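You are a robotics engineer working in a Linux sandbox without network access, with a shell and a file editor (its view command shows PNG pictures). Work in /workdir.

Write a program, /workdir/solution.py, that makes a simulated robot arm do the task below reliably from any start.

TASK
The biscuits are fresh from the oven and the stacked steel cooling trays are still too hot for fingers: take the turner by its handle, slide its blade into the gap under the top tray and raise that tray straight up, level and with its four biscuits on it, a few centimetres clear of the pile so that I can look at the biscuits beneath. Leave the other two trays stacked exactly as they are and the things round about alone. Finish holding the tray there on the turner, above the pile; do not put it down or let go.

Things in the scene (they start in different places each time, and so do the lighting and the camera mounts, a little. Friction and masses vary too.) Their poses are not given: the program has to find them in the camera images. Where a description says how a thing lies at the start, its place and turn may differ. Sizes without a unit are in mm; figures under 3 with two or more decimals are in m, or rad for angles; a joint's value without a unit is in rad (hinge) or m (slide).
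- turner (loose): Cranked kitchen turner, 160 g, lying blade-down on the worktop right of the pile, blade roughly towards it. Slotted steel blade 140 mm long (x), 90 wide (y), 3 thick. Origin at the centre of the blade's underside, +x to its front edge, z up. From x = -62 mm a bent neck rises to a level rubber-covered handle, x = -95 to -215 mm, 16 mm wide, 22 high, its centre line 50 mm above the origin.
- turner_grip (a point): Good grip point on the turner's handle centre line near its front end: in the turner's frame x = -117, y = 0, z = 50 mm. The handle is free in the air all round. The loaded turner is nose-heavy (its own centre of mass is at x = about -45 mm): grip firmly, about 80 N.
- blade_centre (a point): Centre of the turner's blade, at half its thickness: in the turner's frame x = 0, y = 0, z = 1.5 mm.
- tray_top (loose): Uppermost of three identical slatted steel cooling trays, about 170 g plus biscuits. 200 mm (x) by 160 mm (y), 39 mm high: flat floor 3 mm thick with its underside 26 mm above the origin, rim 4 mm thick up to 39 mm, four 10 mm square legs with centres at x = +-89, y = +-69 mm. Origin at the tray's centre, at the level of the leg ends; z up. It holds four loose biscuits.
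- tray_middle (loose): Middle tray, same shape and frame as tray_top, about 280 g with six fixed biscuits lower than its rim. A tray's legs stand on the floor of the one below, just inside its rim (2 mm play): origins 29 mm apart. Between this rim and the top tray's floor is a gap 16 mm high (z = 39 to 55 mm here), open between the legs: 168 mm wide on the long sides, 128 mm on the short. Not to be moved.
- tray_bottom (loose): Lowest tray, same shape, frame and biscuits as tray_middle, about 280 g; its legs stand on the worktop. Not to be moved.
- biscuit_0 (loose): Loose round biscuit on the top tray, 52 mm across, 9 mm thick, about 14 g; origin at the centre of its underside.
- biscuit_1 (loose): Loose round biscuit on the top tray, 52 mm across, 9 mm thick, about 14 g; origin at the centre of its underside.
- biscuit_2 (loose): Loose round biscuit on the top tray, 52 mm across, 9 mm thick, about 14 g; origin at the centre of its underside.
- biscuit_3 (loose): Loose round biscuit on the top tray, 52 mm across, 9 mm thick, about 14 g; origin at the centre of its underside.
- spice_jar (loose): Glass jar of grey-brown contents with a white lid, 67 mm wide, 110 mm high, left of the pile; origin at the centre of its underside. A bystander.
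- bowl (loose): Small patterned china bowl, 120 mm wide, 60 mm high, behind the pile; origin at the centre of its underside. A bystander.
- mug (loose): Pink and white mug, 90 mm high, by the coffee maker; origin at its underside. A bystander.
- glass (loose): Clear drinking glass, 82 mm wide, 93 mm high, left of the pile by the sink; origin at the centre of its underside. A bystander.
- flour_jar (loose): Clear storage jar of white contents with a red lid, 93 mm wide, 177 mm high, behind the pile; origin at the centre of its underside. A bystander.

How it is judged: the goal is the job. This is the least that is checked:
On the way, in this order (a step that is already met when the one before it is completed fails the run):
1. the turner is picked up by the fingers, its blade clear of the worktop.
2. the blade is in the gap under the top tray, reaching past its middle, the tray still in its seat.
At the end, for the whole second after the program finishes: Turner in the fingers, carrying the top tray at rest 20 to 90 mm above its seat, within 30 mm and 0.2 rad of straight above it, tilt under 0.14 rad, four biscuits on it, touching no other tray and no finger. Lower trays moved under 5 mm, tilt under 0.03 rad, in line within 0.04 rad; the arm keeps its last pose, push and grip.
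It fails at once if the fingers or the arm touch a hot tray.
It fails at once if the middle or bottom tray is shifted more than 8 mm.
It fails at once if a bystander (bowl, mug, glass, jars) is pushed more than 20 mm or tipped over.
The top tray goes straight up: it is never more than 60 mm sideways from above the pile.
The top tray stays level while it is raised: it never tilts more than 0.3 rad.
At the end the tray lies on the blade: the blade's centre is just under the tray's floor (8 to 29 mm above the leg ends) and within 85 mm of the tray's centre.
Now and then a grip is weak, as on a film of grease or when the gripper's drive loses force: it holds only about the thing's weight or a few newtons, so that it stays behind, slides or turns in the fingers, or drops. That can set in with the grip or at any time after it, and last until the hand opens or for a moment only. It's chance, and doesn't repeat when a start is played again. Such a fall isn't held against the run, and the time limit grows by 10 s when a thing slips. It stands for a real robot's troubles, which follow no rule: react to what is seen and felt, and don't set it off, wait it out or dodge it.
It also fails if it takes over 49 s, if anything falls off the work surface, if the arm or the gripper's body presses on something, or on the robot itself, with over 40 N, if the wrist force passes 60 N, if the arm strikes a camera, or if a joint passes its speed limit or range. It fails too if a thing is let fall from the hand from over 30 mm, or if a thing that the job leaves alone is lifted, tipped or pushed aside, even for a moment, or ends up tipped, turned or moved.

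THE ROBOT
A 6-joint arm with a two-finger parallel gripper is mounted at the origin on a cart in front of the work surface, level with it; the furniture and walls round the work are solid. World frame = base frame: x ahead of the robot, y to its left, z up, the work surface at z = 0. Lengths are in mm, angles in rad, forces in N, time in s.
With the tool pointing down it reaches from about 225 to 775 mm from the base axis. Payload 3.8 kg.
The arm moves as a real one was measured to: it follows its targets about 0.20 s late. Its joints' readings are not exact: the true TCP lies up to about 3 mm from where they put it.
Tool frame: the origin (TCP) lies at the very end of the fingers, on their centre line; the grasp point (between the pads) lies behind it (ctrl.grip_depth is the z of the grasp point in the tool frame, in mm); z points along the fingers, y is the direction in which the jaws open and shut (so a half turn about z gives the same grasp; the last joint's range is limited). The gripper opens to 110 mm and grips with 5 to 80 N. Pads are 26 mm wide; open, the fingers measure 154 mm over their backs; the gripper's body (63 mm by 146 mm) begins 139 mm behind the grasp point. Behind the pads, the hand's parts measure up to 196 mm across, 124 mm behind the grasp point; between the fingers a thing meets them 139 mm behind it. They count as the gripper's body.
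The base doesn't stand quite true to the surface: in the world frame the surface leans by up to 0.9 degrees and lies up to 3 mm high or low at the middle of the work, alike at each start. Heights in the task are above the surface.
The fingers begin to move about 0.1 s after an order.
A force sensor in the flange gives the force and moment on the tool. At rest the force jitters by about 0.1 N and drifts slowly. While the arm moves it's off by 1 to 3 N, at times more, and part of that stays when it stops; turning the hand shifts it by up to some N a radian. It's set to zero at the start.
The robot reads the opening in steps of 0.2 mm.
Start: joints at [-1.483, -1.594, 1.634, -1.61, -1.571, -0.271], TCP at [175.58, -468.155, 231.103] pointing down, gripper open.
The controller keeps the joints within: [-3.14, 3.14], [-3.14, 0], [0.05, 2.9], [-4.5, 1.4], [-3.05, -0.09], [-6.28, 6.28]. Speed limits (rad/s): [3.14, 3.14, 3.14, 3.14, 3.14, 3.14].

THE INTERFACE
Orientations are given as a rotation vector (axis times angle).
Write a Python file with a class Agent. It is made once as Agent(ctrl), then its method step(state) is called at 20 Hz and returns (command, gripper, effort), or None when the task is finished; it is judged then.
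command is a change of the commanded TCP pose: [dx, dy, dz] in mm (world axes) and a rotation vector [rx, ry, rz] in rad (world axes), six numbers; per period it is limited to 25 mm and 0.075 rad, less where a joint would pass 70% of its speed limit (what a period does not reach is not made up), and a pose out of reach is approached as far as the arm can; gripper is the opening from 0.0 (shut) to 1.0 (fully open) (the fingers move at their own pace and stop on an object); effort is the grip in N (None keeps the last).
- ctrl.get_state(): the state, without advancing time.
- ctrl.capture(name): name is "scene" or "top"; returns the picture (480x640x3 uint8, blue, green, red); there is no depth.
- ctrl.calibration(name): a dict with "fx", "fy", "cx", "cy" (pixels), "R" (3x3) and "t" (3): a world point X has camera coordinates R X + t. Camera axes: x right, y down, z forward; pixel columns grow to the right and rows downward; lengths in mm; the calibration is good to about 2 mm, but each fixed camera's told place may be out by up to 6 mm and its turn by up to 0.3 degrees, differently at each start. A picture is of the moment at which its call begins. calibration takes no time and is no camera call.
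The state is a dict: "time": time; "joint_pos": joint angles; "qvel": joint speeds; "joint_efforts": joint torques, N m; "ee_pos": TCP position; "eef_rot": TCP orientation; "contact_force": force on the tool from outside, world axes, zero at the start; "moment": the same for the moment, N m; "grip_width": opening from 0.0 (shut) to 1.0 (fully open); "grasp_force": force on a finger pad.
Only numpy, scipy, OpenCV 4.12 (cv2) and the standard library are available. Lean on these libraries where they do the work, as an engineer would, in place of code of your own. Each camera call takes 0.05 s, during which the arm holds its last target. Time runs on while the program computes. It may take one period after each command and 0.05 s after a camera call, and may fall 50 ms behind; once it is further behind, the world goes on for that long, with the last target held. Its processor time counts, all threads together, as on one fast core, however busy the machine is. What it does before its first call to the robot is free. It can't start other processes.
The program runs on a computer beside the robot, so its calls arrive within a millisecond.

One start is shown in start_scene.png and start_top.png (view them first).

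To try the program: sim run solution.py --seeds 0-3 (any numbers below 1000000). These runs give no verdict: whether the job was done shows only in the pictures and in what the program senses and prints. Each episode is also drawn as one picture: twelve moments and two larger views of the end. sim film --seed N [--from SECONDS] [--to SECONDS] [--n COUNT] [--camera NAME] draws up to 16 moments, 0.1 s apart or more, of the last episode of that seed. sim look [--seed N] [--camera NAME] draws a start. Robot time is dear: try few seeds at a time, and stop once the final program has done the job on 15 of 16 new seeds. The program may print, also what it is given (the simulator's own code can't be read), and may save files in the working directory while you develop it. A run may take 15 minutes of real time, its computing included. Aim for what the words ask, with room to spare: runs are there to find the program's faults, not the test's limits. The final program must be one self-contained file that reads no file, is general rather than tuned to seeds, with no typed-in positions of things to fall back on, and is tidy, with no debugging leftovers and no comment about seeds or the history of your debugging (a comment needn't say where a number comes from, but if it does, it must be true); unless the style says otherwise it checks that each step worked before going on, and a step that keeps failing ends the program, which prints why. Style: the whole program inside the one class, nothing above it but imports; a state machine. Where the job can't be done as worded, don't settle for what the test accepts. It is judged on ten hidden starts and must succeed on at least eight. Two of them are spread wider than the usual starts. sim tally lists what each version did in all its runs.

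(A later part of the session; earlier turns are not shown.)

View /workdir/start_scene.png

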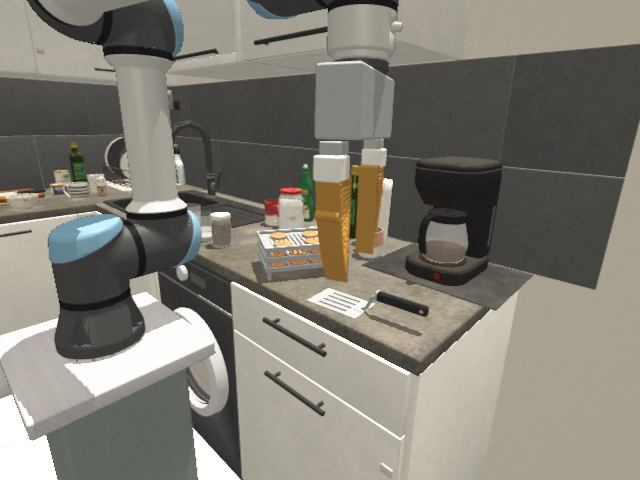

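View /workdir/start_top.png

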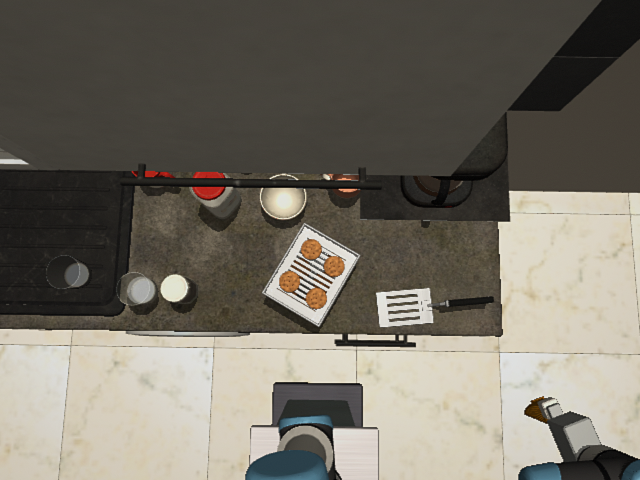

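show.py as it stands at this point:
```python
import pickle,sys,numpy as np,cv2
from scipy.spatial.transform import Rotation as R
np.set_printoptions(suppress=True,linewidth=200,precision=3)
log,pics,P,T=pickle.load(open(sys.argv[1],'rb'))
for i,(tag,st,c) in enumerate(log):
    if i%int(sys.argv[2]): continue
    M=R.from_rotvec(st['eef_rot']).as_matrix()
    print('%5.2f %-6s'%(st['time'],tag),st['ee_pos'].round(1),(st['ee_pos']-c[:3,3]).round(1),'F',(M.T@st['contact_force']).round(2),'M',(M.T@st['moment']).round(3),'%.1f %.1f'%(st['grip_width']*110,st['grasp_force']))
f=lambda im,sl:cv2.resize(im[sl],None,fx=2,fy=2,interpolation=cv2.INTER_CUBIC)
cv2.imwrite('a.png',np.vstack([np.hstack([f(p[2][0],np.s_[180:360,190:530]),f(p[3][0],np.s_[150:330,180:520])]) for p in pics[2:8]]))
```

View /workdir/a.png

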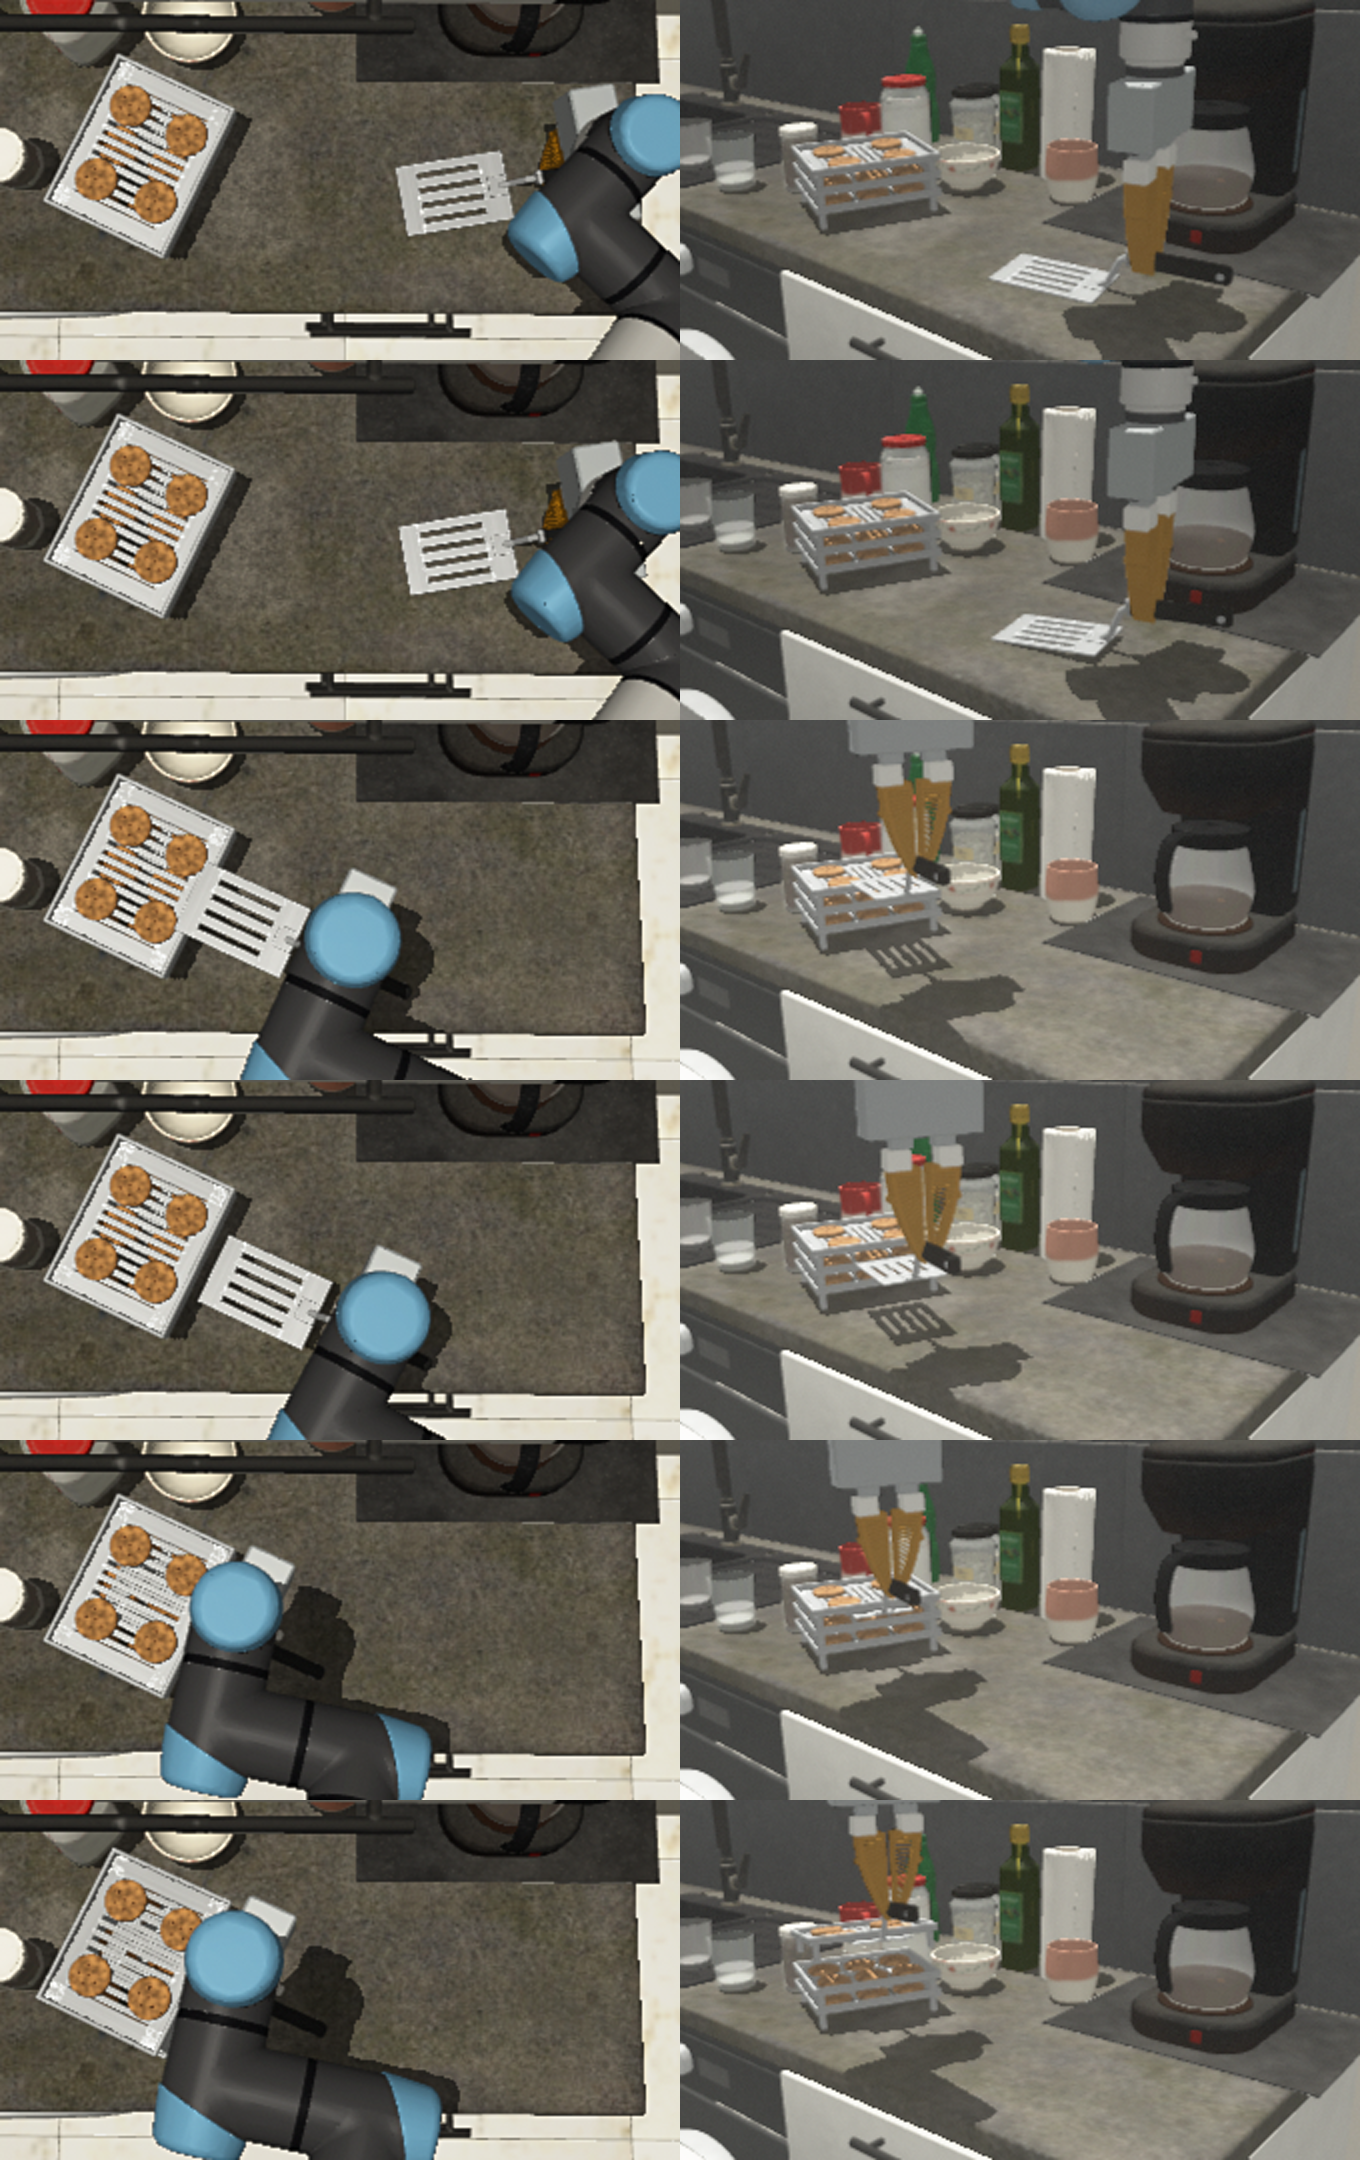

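```bash
cd /workdir; python3 show.py logs/p_505.pkl 2 | awk '$2~/close|lift$|tap|raise/' | cut -c1-140 | awk 'NR<125'; cat > t3.py <<'E'
import pickle,sys,numpy as np
from scipy.spatial.transform import Rotation as R
np.set_printoptions(suppress=True,precision=4)
for f in ('logs/p_575.pkl','logs/p_505.pkl'):
  log=pickle.load(open(f,'rb'))[0]
  t=np.array([l[1]['time'] for l in log]);p=np.array([l[1]['ee_pos'] for l in log]);Rm=R.from_rotvec([l[1]['eef_rot'] for l in log]).as_matrix()
  M=np.einsum('nji,nj->ni',Rm,[l[1]['moment'] for l in log]);tag=np.array([l[0] for l in log])
  v=np.diff(p,axis=0)/np.diff(t)[:,None]; a=np.diff(v,axis=0)/((t[2:]-t[:-2])/2)[:,None]/1000
  a=np.einsum('nji,nj->ni',Rm[1:-1],a); v=np.einsum('nji,nj->ni',Rm[1:-1],v[1:])/1000
  for lag in (0,1):
    y=M[1+lag:len(M)-1+lag,1]; m=np.isin(tag[1:-1],['lift2','carry','pre','ins'])
    A=np.c_[a,v,np.ones(len(a))][m]; c=np.linalg.lstsq(A,y[m])[0]; r=y[m]-A@c; print(lag,c,y[m].std(),r.std(),abs(r).max(),abs(np.convolve(r,np.ones(4)/4)).max())
E
python3 t3.py
```

View /workdir/a.png

```text
 4.11 close  [ 513.4 -212.8   31.1] [-0.  0. -0.] F [ 0.94 -0.23  0.44] M [ 0.012 -0.009 -0.016] 60.0 0.0
 4.21 close  [ 513.4 -212.8   31.1] [-0. -0.  0.] F [ 0.75 -0.56  0.55] M [ 0.012 -0.005 -0.005] 34.1 0.0
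 4.31 close  [ 513.5 -212.8   31.1] [ 0. -0.  0.] F [ 0.68 -1.09 -0.05] M [-0.049 -0.023 -0.014] 13.2 79.8
 4.41 close  [ 513.5 -212.8   31.1] [ 0. -0.  0.] F [ 0.79 -1.26 -0.39] M [-0.007 -0.011 -0.038] 13.2 79.8
 4.51 close  [ 513.5 -212.8   31.1] [ 0. -0.  0.] F [ 0.85 -1.17 -0.07] M [-0.008  0.    -0.031] 13.2 79.8
 4.61 close  [ 513.5 -212.8   31.1] [ 0. -0.  0.] F [ 0.97 -1.23  0.12] M [-0.018 -0.011 -0.027] 13.2 79.8
 4.71 close  [ 513.5 -212.8   31.1] [ 0. -0.  0.] F [ 0.59 -1.16 -0.13] M [-0.018 -0.023 -0.036] 13.2 79.8
 4.81 close  [ 513.5 -212.8   31.1] [ 0. -0.  0.] F [ 0.89 -1.25 -0.09] M [-0.007  0.001 -0.025] 13.2 79.8
 4.91 close  [ 513.5 -212.8   31.1] [ 0. -0.  0.] F [ 0.96 -1.28 -0.09] M [-0.018 -0.007 -0.031] 13.2 79.8
 5.01 close  [ 513.5 -212.8   31.1] [ 0. -0.  0.] F [ 1.1  -1.37 -0.03] M [ 0.002 -0.003 -0.022] 13.2 79.8
 5.11 close  [ 513.5 -212.8   31.1] [ 0. -0.  0.] F [ 0.72 -1.06 -0.23] M [ 0.005 -0.002 -0.031] 13.2 79.8
 5.21 close  [ 513.5 -212.8   31.1] [ 0. -0.  0.] F [ 0.75 -1.1  -0.23] M [-0.008 -0.013 -0.04 ] 13.2 79.8
 5.31 close  [ 513.5 -212.8   31.1] [ 0. -0.  0.] F [ 0.95 -1.27 -0.21] M [-0.011 -0.003 -0.039] 13.2 79.8
 5.41 close  [ 513.5 -212.8   31.1] [ 0. -0.  0.] F [ 0.71 -1.2  -0.11] M [-0.011  0.002 -0.033] 13.2 79.8
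 5.51 close  [ 513.5 -212.8   31.1] [ 0. -0.  0.] F [ 0.86 -1.11 -0.16] M [-0.001 -0.008 -0.029] 13.2 79.8
 5.71 lift   [ 513.5 -212.8   31.1] [ 0.   0.  -1.1] F [ 0.9  -1.01  0.36] M [-0.086  0.015 -0.025] 13.2 79.8
 5.81 lift   [ 513.3 -212.7   31.5] [-0.1  0.1 -3.5] F [ 0.26 -1.27  1.89] M [ 0.016 -0.093 -0.021] 13.2 79.8
 5.91 lift   [ 513.3 -212.7   33.1] [-0.1  0.1 -5.5] F [ 1.   -1.64  2.27] M [ 0.012 -0.107 -0.017] 13.2 79.8
 6.01 lift   [ 513.3 -212.7   35.7] [-0.1  0.1 -6.5] F [ 0.01 -1.92  1.86] M [ 0.014 -0.106 -0.022] 13.2 79.8
 6.11 lift   [ 513.3 -212.7   39. ] [-0.1  0.  -6. ] F [ 0.71 -1.24  2.17] M [ 0.021 -0.119 -0.013] 13.2 79.8
 6.21 lift   [ 513.4 -212.8   42.1] [-0.1  0.  -4. ] F [ 0.25 -1.86  1.53] M [ 0.034 -0.114 -0.028] 13.2 79.8
 6.31 lift   [ 513.4 -212.8   44.3] [-0.   0.  -1.8] F [ 0.11 -1.69  2.06] M [ 0.021 -0.119 -0.045] 13.2 79.8
 6.41 lift   [ 513.4 -212.8   45.3] [-0.1  0.  -0.8] F [ 0.1  -1.97  1.71] M [ 0.021 -0.125 -0.024] 13.2 79.8
 6.51 lift   [ 513.4 -212.8   45.7] [-0.1  0.  -0.4] F [-0.06 -1.11  2.  ] M [ 0.007 -0.121 -0.025] 13.2 79.8
 6.61 lift   [ 513.3 -212.7   45.9] [-0.1  0.  -0.2] F [ 0.26 -1.19  2.24] M [ 0.02  -0.11  -0.016] 13.2 79.8
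 6.71 lift   [ 513.3 -212.7   45.9] [-0.1  0.  -0.2] F [ 0.26 -1.35  1.96] M [ 0.025 -0.112 -0.026] 13.2 79.8
 6.81 lift   [ 513.3 -212.7   46. ] [-0.1  0.  -0.1] F [ 0.44 -1.02  2.2 ] M [ 0.011 -0.126 -0.023] 13.2 79.8
 6.91 lift   [ 513.3 -212.7   46. ] [-0.1  0.  -0.1] F [ 0.16 -1.19  1.93] M [ 0.023 -0.102 -0.02 ] 13.2 79.8
 7.01 lift   [ 513.3 -212.7   46. ] [-0.1  0.  -0.1] F [ 0.01 -1.06  2.01] M [ 0.016 -0.114 -0.024] 13.2 79.8
11.11 tap    [ 477.6 -144.9  142.9] [-0.1  0.   0.8] F [-0.51 -0.15  1.26] M [ 0.011 -0.1   -0.001] 13.2 79.8
11.21 tap    [ 477.6 -144.9  142.5] [-0.1  0.   1.4] F [-1.   -0.4   1.01] M [ 0.017 -0.116  0.009] 13.2 79.8
11.31 tap    [ 477.6 -144.9  141.7] [-0.1  0.   1.6] F [-0.86 -0.63  1.45] M [ 0.007 -0.115 -0.007] 13.2 79.8
11.41 tap    [ 477.6 -144.9  140.8] [-0.1  0.   1.7] F [-0.7  -0.16  1.75] M [ 0.016 -0.099 -0.011] 13.2 79.8
11.51 tap    [ 477.6 -144.9  139.9] [-0.1  0.   1.8] F [-1.12  0.02  1.46] M [-0.001 -0.116  0.004] 13.2 79.8
11.61 tap    [ 477.6 -144.9  138.9] [-0.1  0.   1.8] F [-0.56 -0.9   1.47] M [ 0.004 -0.102  0.005] 13.2 79.8
11.71 tap    [ 477.6 -144.9  137.9] [-0.1  0.   1.8] F [-1.12 -0.69  1.79] M [ 0.014 -0.109 -0.008] 13.2 79.8
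11.81 tap    [ 477.6 -144.9  136.9] [-0.1  0.   1.8] F [-0.71 -1.18  1.95] M [ 0.025 -0.102 -0.013] 13.2 79.8
11.91 tap    [ 477.6 -144.9  135.9] [-0.1  0.   1.8] F [-0.71 -0.91  1.37] M [ 0.028 -0.122 -0.008] 13.2 79.8
12.01 tap    [ 477.6 -144.9  134.9] [-0.1  0.   1.8] F [-1.38 -0.26  1.48] M [ 0.002 -0.098 -0.012] 13.2 79.8
12.11 tap    [ 477.6 -144.9  133.9] [-0.1  0.   1.8] F [-1.1  -0.83  1.54] M [ 0.017 -0.114 -0.009] 13.2 79.8
12.21 tap    [ 477.6 -144.9  132.9] [-0.1  0.   1.8] F [-0.42 -0.8   0.95] M [ 0.018 -0.106 -0.018] 13.2 79.8
12.31 tap    [ 477.6 -144.9  131.9] [-0.1  0.   1.8] F [-0.43 -0.9   0.76] M [-0.001 -0.094 -0.009] 13.2 79.8
12.41 tap    [ 477.6 -144.9  130.9] [-0.1  0.   1.8] F [-0.85 -1.34  0.49] M [ 0.01  -0.111 -0.01 ] 13.2 79.8
12.51 tap    [ 477.6 -144.9  129.9] [-0.1  0.   1.8] F [-0.23 -1.49 -0.27] M [ 0.027 -0.085 -0.03 ] 13.2 79.8
12.61 untap  [ 477.6 -144.9  128.9] [-0.1  0.   0. ] F [ 0.19 -1.42  0.24] M [ 0.015 -0.095 -0.027] 13.2 79.8
12.71 untap  [ 477.6 -144.8  128.7] [-0.1  0.1 -2.1] F [ 0.03 -1.4  -0.15] M [ 0.016 -0.091 -0.013] 13.2 79.8
12.81 untap  [ 477.6 -144.8  129.6] [-0.1  0.1 -3.5] F [ 0.29 -1.79  1.  ] M [ 0.012 -0.099 -0.032] 13.2 79.8
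12.91 untap  [ 477.6 -144.9  131.3] [-0.1  0.  -3.8] F [-0.   -0.58  1.65] M [ 0.01  -0.109 -0.009] 13.2 79.8
13.01 untap  [ 477.6 -144.9  133.2] [-0.1  0.  -2.7] F [-1.39 -0.91  0.99] M [ 0.019 -0.101 -0.003] 13.2 79.8
13.11 untap  [ 477.6 -145.   134.6] [ 0.2  2.1 -1.3] F [ 0.16 -1.15  1.28] M [ 0.013 -0.089 -0.022] 13.2 79.8
13.21 untap  [ 477.5 -145.9  135.3] [ 0.7  6.7 -0.6] F [ 0.09 -1.33  0.58] M [ 0.022 -0.022 -0.013] 13.2 79.8
13.31 untap  [ 477.2 -149.1  135.6] [ 1.1 10.7 -0.3] F [ 1.27 -0.46  1.56] M [ 0.005 -0.025 -0.024] 13.2 79.8
13.41 untap  [ 476.6 -154.4  135.7] [ 1.4 12.6 -0.2] F [-0.38 -1.22  1.76] M [ 0.003 -0.054 -0.018] 13.2 79.8
13.51 untap  [ 475.9 -160.8  135.8] [ 1.3 11.7 -0.1] F [ 0.47 -1.14  0.73] M [ 0.017 -0.09  -0.018] 13.2 79.8
13.61 untap  [ 475.2 -166.9  135.8] [ 0.8  7.8 -0.1] F [-0.73 -0.89  1.95] M [ 0.004 -0.177 -0.014] 13.2 79.8
18.31 raise  [489.3 -39.5 107.8] [-0.1  0.  -0.3] F [-0.21 -1.21  1.5 ] M [ 0.014 -0.114 -0.017] 13.2 79.8
18.41 raise  [489.3 -39.5 107.8] [-0.1  0.  -0.7] F [-0.23 -1.22  1.42] M [ 0.026 -0.114 -0.033] 13.2 79.8
18.51 raise  [489.3 -39.5 108.1] [-0.1  0.  -1.3] F [-0.15 -1.79  1.58] M [ 0.019 -0.111 -0.028] 13.2 79.8
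18.61 raise  [489.3 -39.5 108.7] [-0.1  0.  -1.8] F [ 0.14 -1.24  1.88] M [ 0.021 -0.116 -0.018] 13.2 79.8
18.71 raise  [489.3 -39.5 109.5] [-0.1  0.  -2.3] F [-0.86 -0.93  1.79] M [ 0.015 -0.107  0.002] 13.2 79.8
18.81 raise  [489.3 -39.5 110.7] [-0.1  0.  -2.8] F [-0.38 -0.68  2.21] M [ 0.019 -0.119 -0.006] 13.2 79.8
18.91 raise  [489.3 -39.5 112.1] [-0.1  0.  -3.3] F [-1.25 -0.61  2.06] M [ 0.021 -0.114  0.002] 13.2 79.8
19.01 raise  [489.3 -39.5 113.6] [-0.2  0.  -3.7] F [-1.05 -0.83  3.31] M [-0.079 -0.197  0.005] 13.2 79.8
19.11 raise  [489.2 -39.6 115.4] [-0.2 -0.  -4.2] F [-1.32 -1.03  4.9 ] M [ 0.025 -0.472  0.001] 13.2 79.8
19.21 raise  [489.1 -39.6 117.4] [-0.3 -0.  -4.5] F [-0.83 -1.16  4.17] M [ 0.012 -0.438 -0.006] 13.2 79.8
19.31 raise  [489.1 -39.6 119.5] [-0.3 -0.  -4.8] F [-0.57  0.02  4.61] M [ 0.014 -0.438  0.001] 13.2 79.8
19.41 raise  [489.2 -39.6 121.9] [-0.3 -0.  -5. ] F [-0.89 -0.2   4.76] M [ 0.037 -0.448  0.   ] 13.2 79.8
19.51 raise  [489.2 -39.6 124.3] [-0.3 -0.  -5.2] F [-0.54 -0.67  4.29] M [ 0.02  -0.445 -0.002] 13.2 79.8
19.61 raise  [489.2 -39.6 126.9] [-0.2 -0.  -5.3] F [-0.59 -1.36  4.3 ] M [ 0.013 -0.441 -0.009] 13.2 79.8
19.71 raise  [489.2 -39.6 129.5] [-0.2 -0.  -5.4] F [-1.19 -1.86  4.17] M [ 0.034 -0.446 -0.015] 13.2 79.8
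19.81 raise  [489.2 -39.6 132.2] [-0.2 -0.  -5.4] F [-1.48 -0.72  4.59] M [ 0.026 -0.441 -0.018] 13.2 79.8
19.91 raise  [489.2 -39.6 134.8] [-0.2 -0.  -5.4] F [-0.46 -0.72  4.55] M [ 0.025 -0.448 -0.014] 13.2 79.8
20.01 raise  [489.2 -39.6 137.5] [-0.2 -0.  -5.4] F [-0.51 -1.09  4.71] M [ 0.032 -0.447 -0.006] 13.2 79.8
20.11 raise  [489.2 -39.6 140.2] [-0.2 -0.  -5.3] F [-0.1  -1.35  5.04] M [ 0.025 -0.453 -0.016] 13.2 79.8
20.21 raise  [489.2 -39.6 142.8] [-0.2 -0.  -5.1] F [-0.02 -1.48  4.06] M [ 0.03  -0.448 -0.024] 13.2 79.8
20.31 raise  [489.2 -39.6 145.3] [-0.2 -0.  -4.9] F [-0.33 -1.08  5.43] M [ 0.02  -0.462 -0.021] 13.2 79.8
20.41 raise  [489.2 -39.6 147.7] [-0.2 -0.  -4.7] F [ 0.18 -1.05  5.03] M [ 0.016 -0.456 -0.006] 13.2 79.8
20.51 raise  [489.2 -39.6 150. ] [-0.2 -0.  -4.4] F [-0.29 -0.4   4.37] M [ 0.035 -0.447 -0.004] 13.2 79.8
20.61 raise  [489.2 -39.6 152.2] [-0.2 -0.  -4.1] F [-1.53 -0.86  4.23] M [ 0.015 -0.445  0.007] 13.2 79.8
20.71 raise  [489.2 -39.6 154.2] [-0.2 -0.  -3.7] F [-1.08 -0.92  3.38] M [ 0.019 -0.427 -0.019] 13.2 79.8
20.81 raise  [489.2 -39.6 156. ] [-0.2 -0.  -3.3] F [-1.46 -1.28  3.65] M [ 0.03  -0.443 -0.003] 13.2 79.8
20.91 raise  [489.2 -39.6 157.6] [-0.2 -0.  -2.8] F [-1.21 -1.61  4.83] M [-0.001 -0.45  -0.024] 13.2 79.8
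21.01 raise  [489.2 -39.6 158.9] [-0.2 -0.  -2.3] F [-0.04 -0.77  4.23] M [ 0.016 -0.445 -0.015] 13.2 79.8
21.11 raise  [489.2 -39.6 160. ] [-0.2 -0.  -1.7] F [-0.93 -0.85  4.28] M [ 0.018 -0.449 -0.009] 13.2 79.8
21.21 raise  [489.2 -39.6 160.8] [-0.2 -0.  -1.1] F [-0.94 -0.35  4.62] M [ 0.02  -0.449  0.003] 13.2 79.8
21.31 raise  [489.2 -39.6 161.2] [-0.2 -0.  -0.6] F [-0.57 -0.57  4.42] M [ 0.012 -0.45  -0.004] 13.2 79.8
21.41 raise  [489.2 -39.6 161.5] [-0.2 -0.  -0.4] F [-0.51 -0.59  4.58] M [ 0.028 -0.431 -0.002] 13.2 79.8
21.51 raise  [489.2 -39.6 161.5] [-0.2 -0.  -0.4] F [-0.6  -0.83  4.45] M [ 0.004 -0.444 -0.004] 13.2 79.8
21.61 raise  [489.2 -39.6 161.6] [-0.2 -0.  -0.3] F [-0.58 -0.85  3.96] M [ 0.02  -0.45   0.001] 13.2 79.8
21.71 raise  [489.2 -39.6 161.6] [-0.2 -0.  -0.3] F [-0.47 -0.82  4.24] M [ 0.007 -0.45  -0.016] 13.2 79.8
21.81 raise  [489.2 -39.6 161.6] [-0.2 -0.  -0.3] F [-0.76 -0.62  4.1 ] M [ 0.021 -0.452 -0.001] 13.2 79.8
21.91 raise  [489.2 -39.6 161.6] [-0.2 -0.  -0.3] F [-0.58 -0.74  4.48] M [ 0.023 -0.443 -0.01 ] 13.2 79.8
22.01 raise  [489.2 -39.6 161.6] [-0.2 -0.  -0.3] F [-0.41 -0.49  4.3 ] M [ 0.018 -0.455 -0.01 ] 13.2 79.8
22.11 raise  [489.2 -39.6 161.6] [-0.2 -0.  -0.3] F [-0.35 -0.7   4.41] M [ 0.014 -0.438  0.003] 13.2 79.8
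22.21 raise  [489.2 -39.6 161.6] [-0.2 -0.  -0.3] F [-0.42 -0.63  4.32] M [ 0.019 -0.446  0.004] 13.2 79.8
0 [-0.2666  0.0003  0.0096 -0.1447 -0.2022 -0.2089 -0.1405] 0.038005532565324344 0.01767767205951594 0.04915979209769568 0.03492960078293366
1 [-0.2735 -0.0374 -0.005  -0.1146 -0.2436 -0.1971 -0.142 ] 0.037698875434906264 0.01821250662964456 0.05635335685759282 0.03264331180184866
0 [-0.3112 -0.1358  0.0067 -0.0774 -0.2389  0.0683 -0.1088] 0.01878236285198525 0.008714496529989076 0.023490795483751548 0.013064638722374733
1 [-0.2831 -0.0753  0.0124 -0.054  -0.252   0.0682 -0.1092] 0.01786091636362539 0.008893767496085137 0.021006131053854377 0.013562437061439898
```

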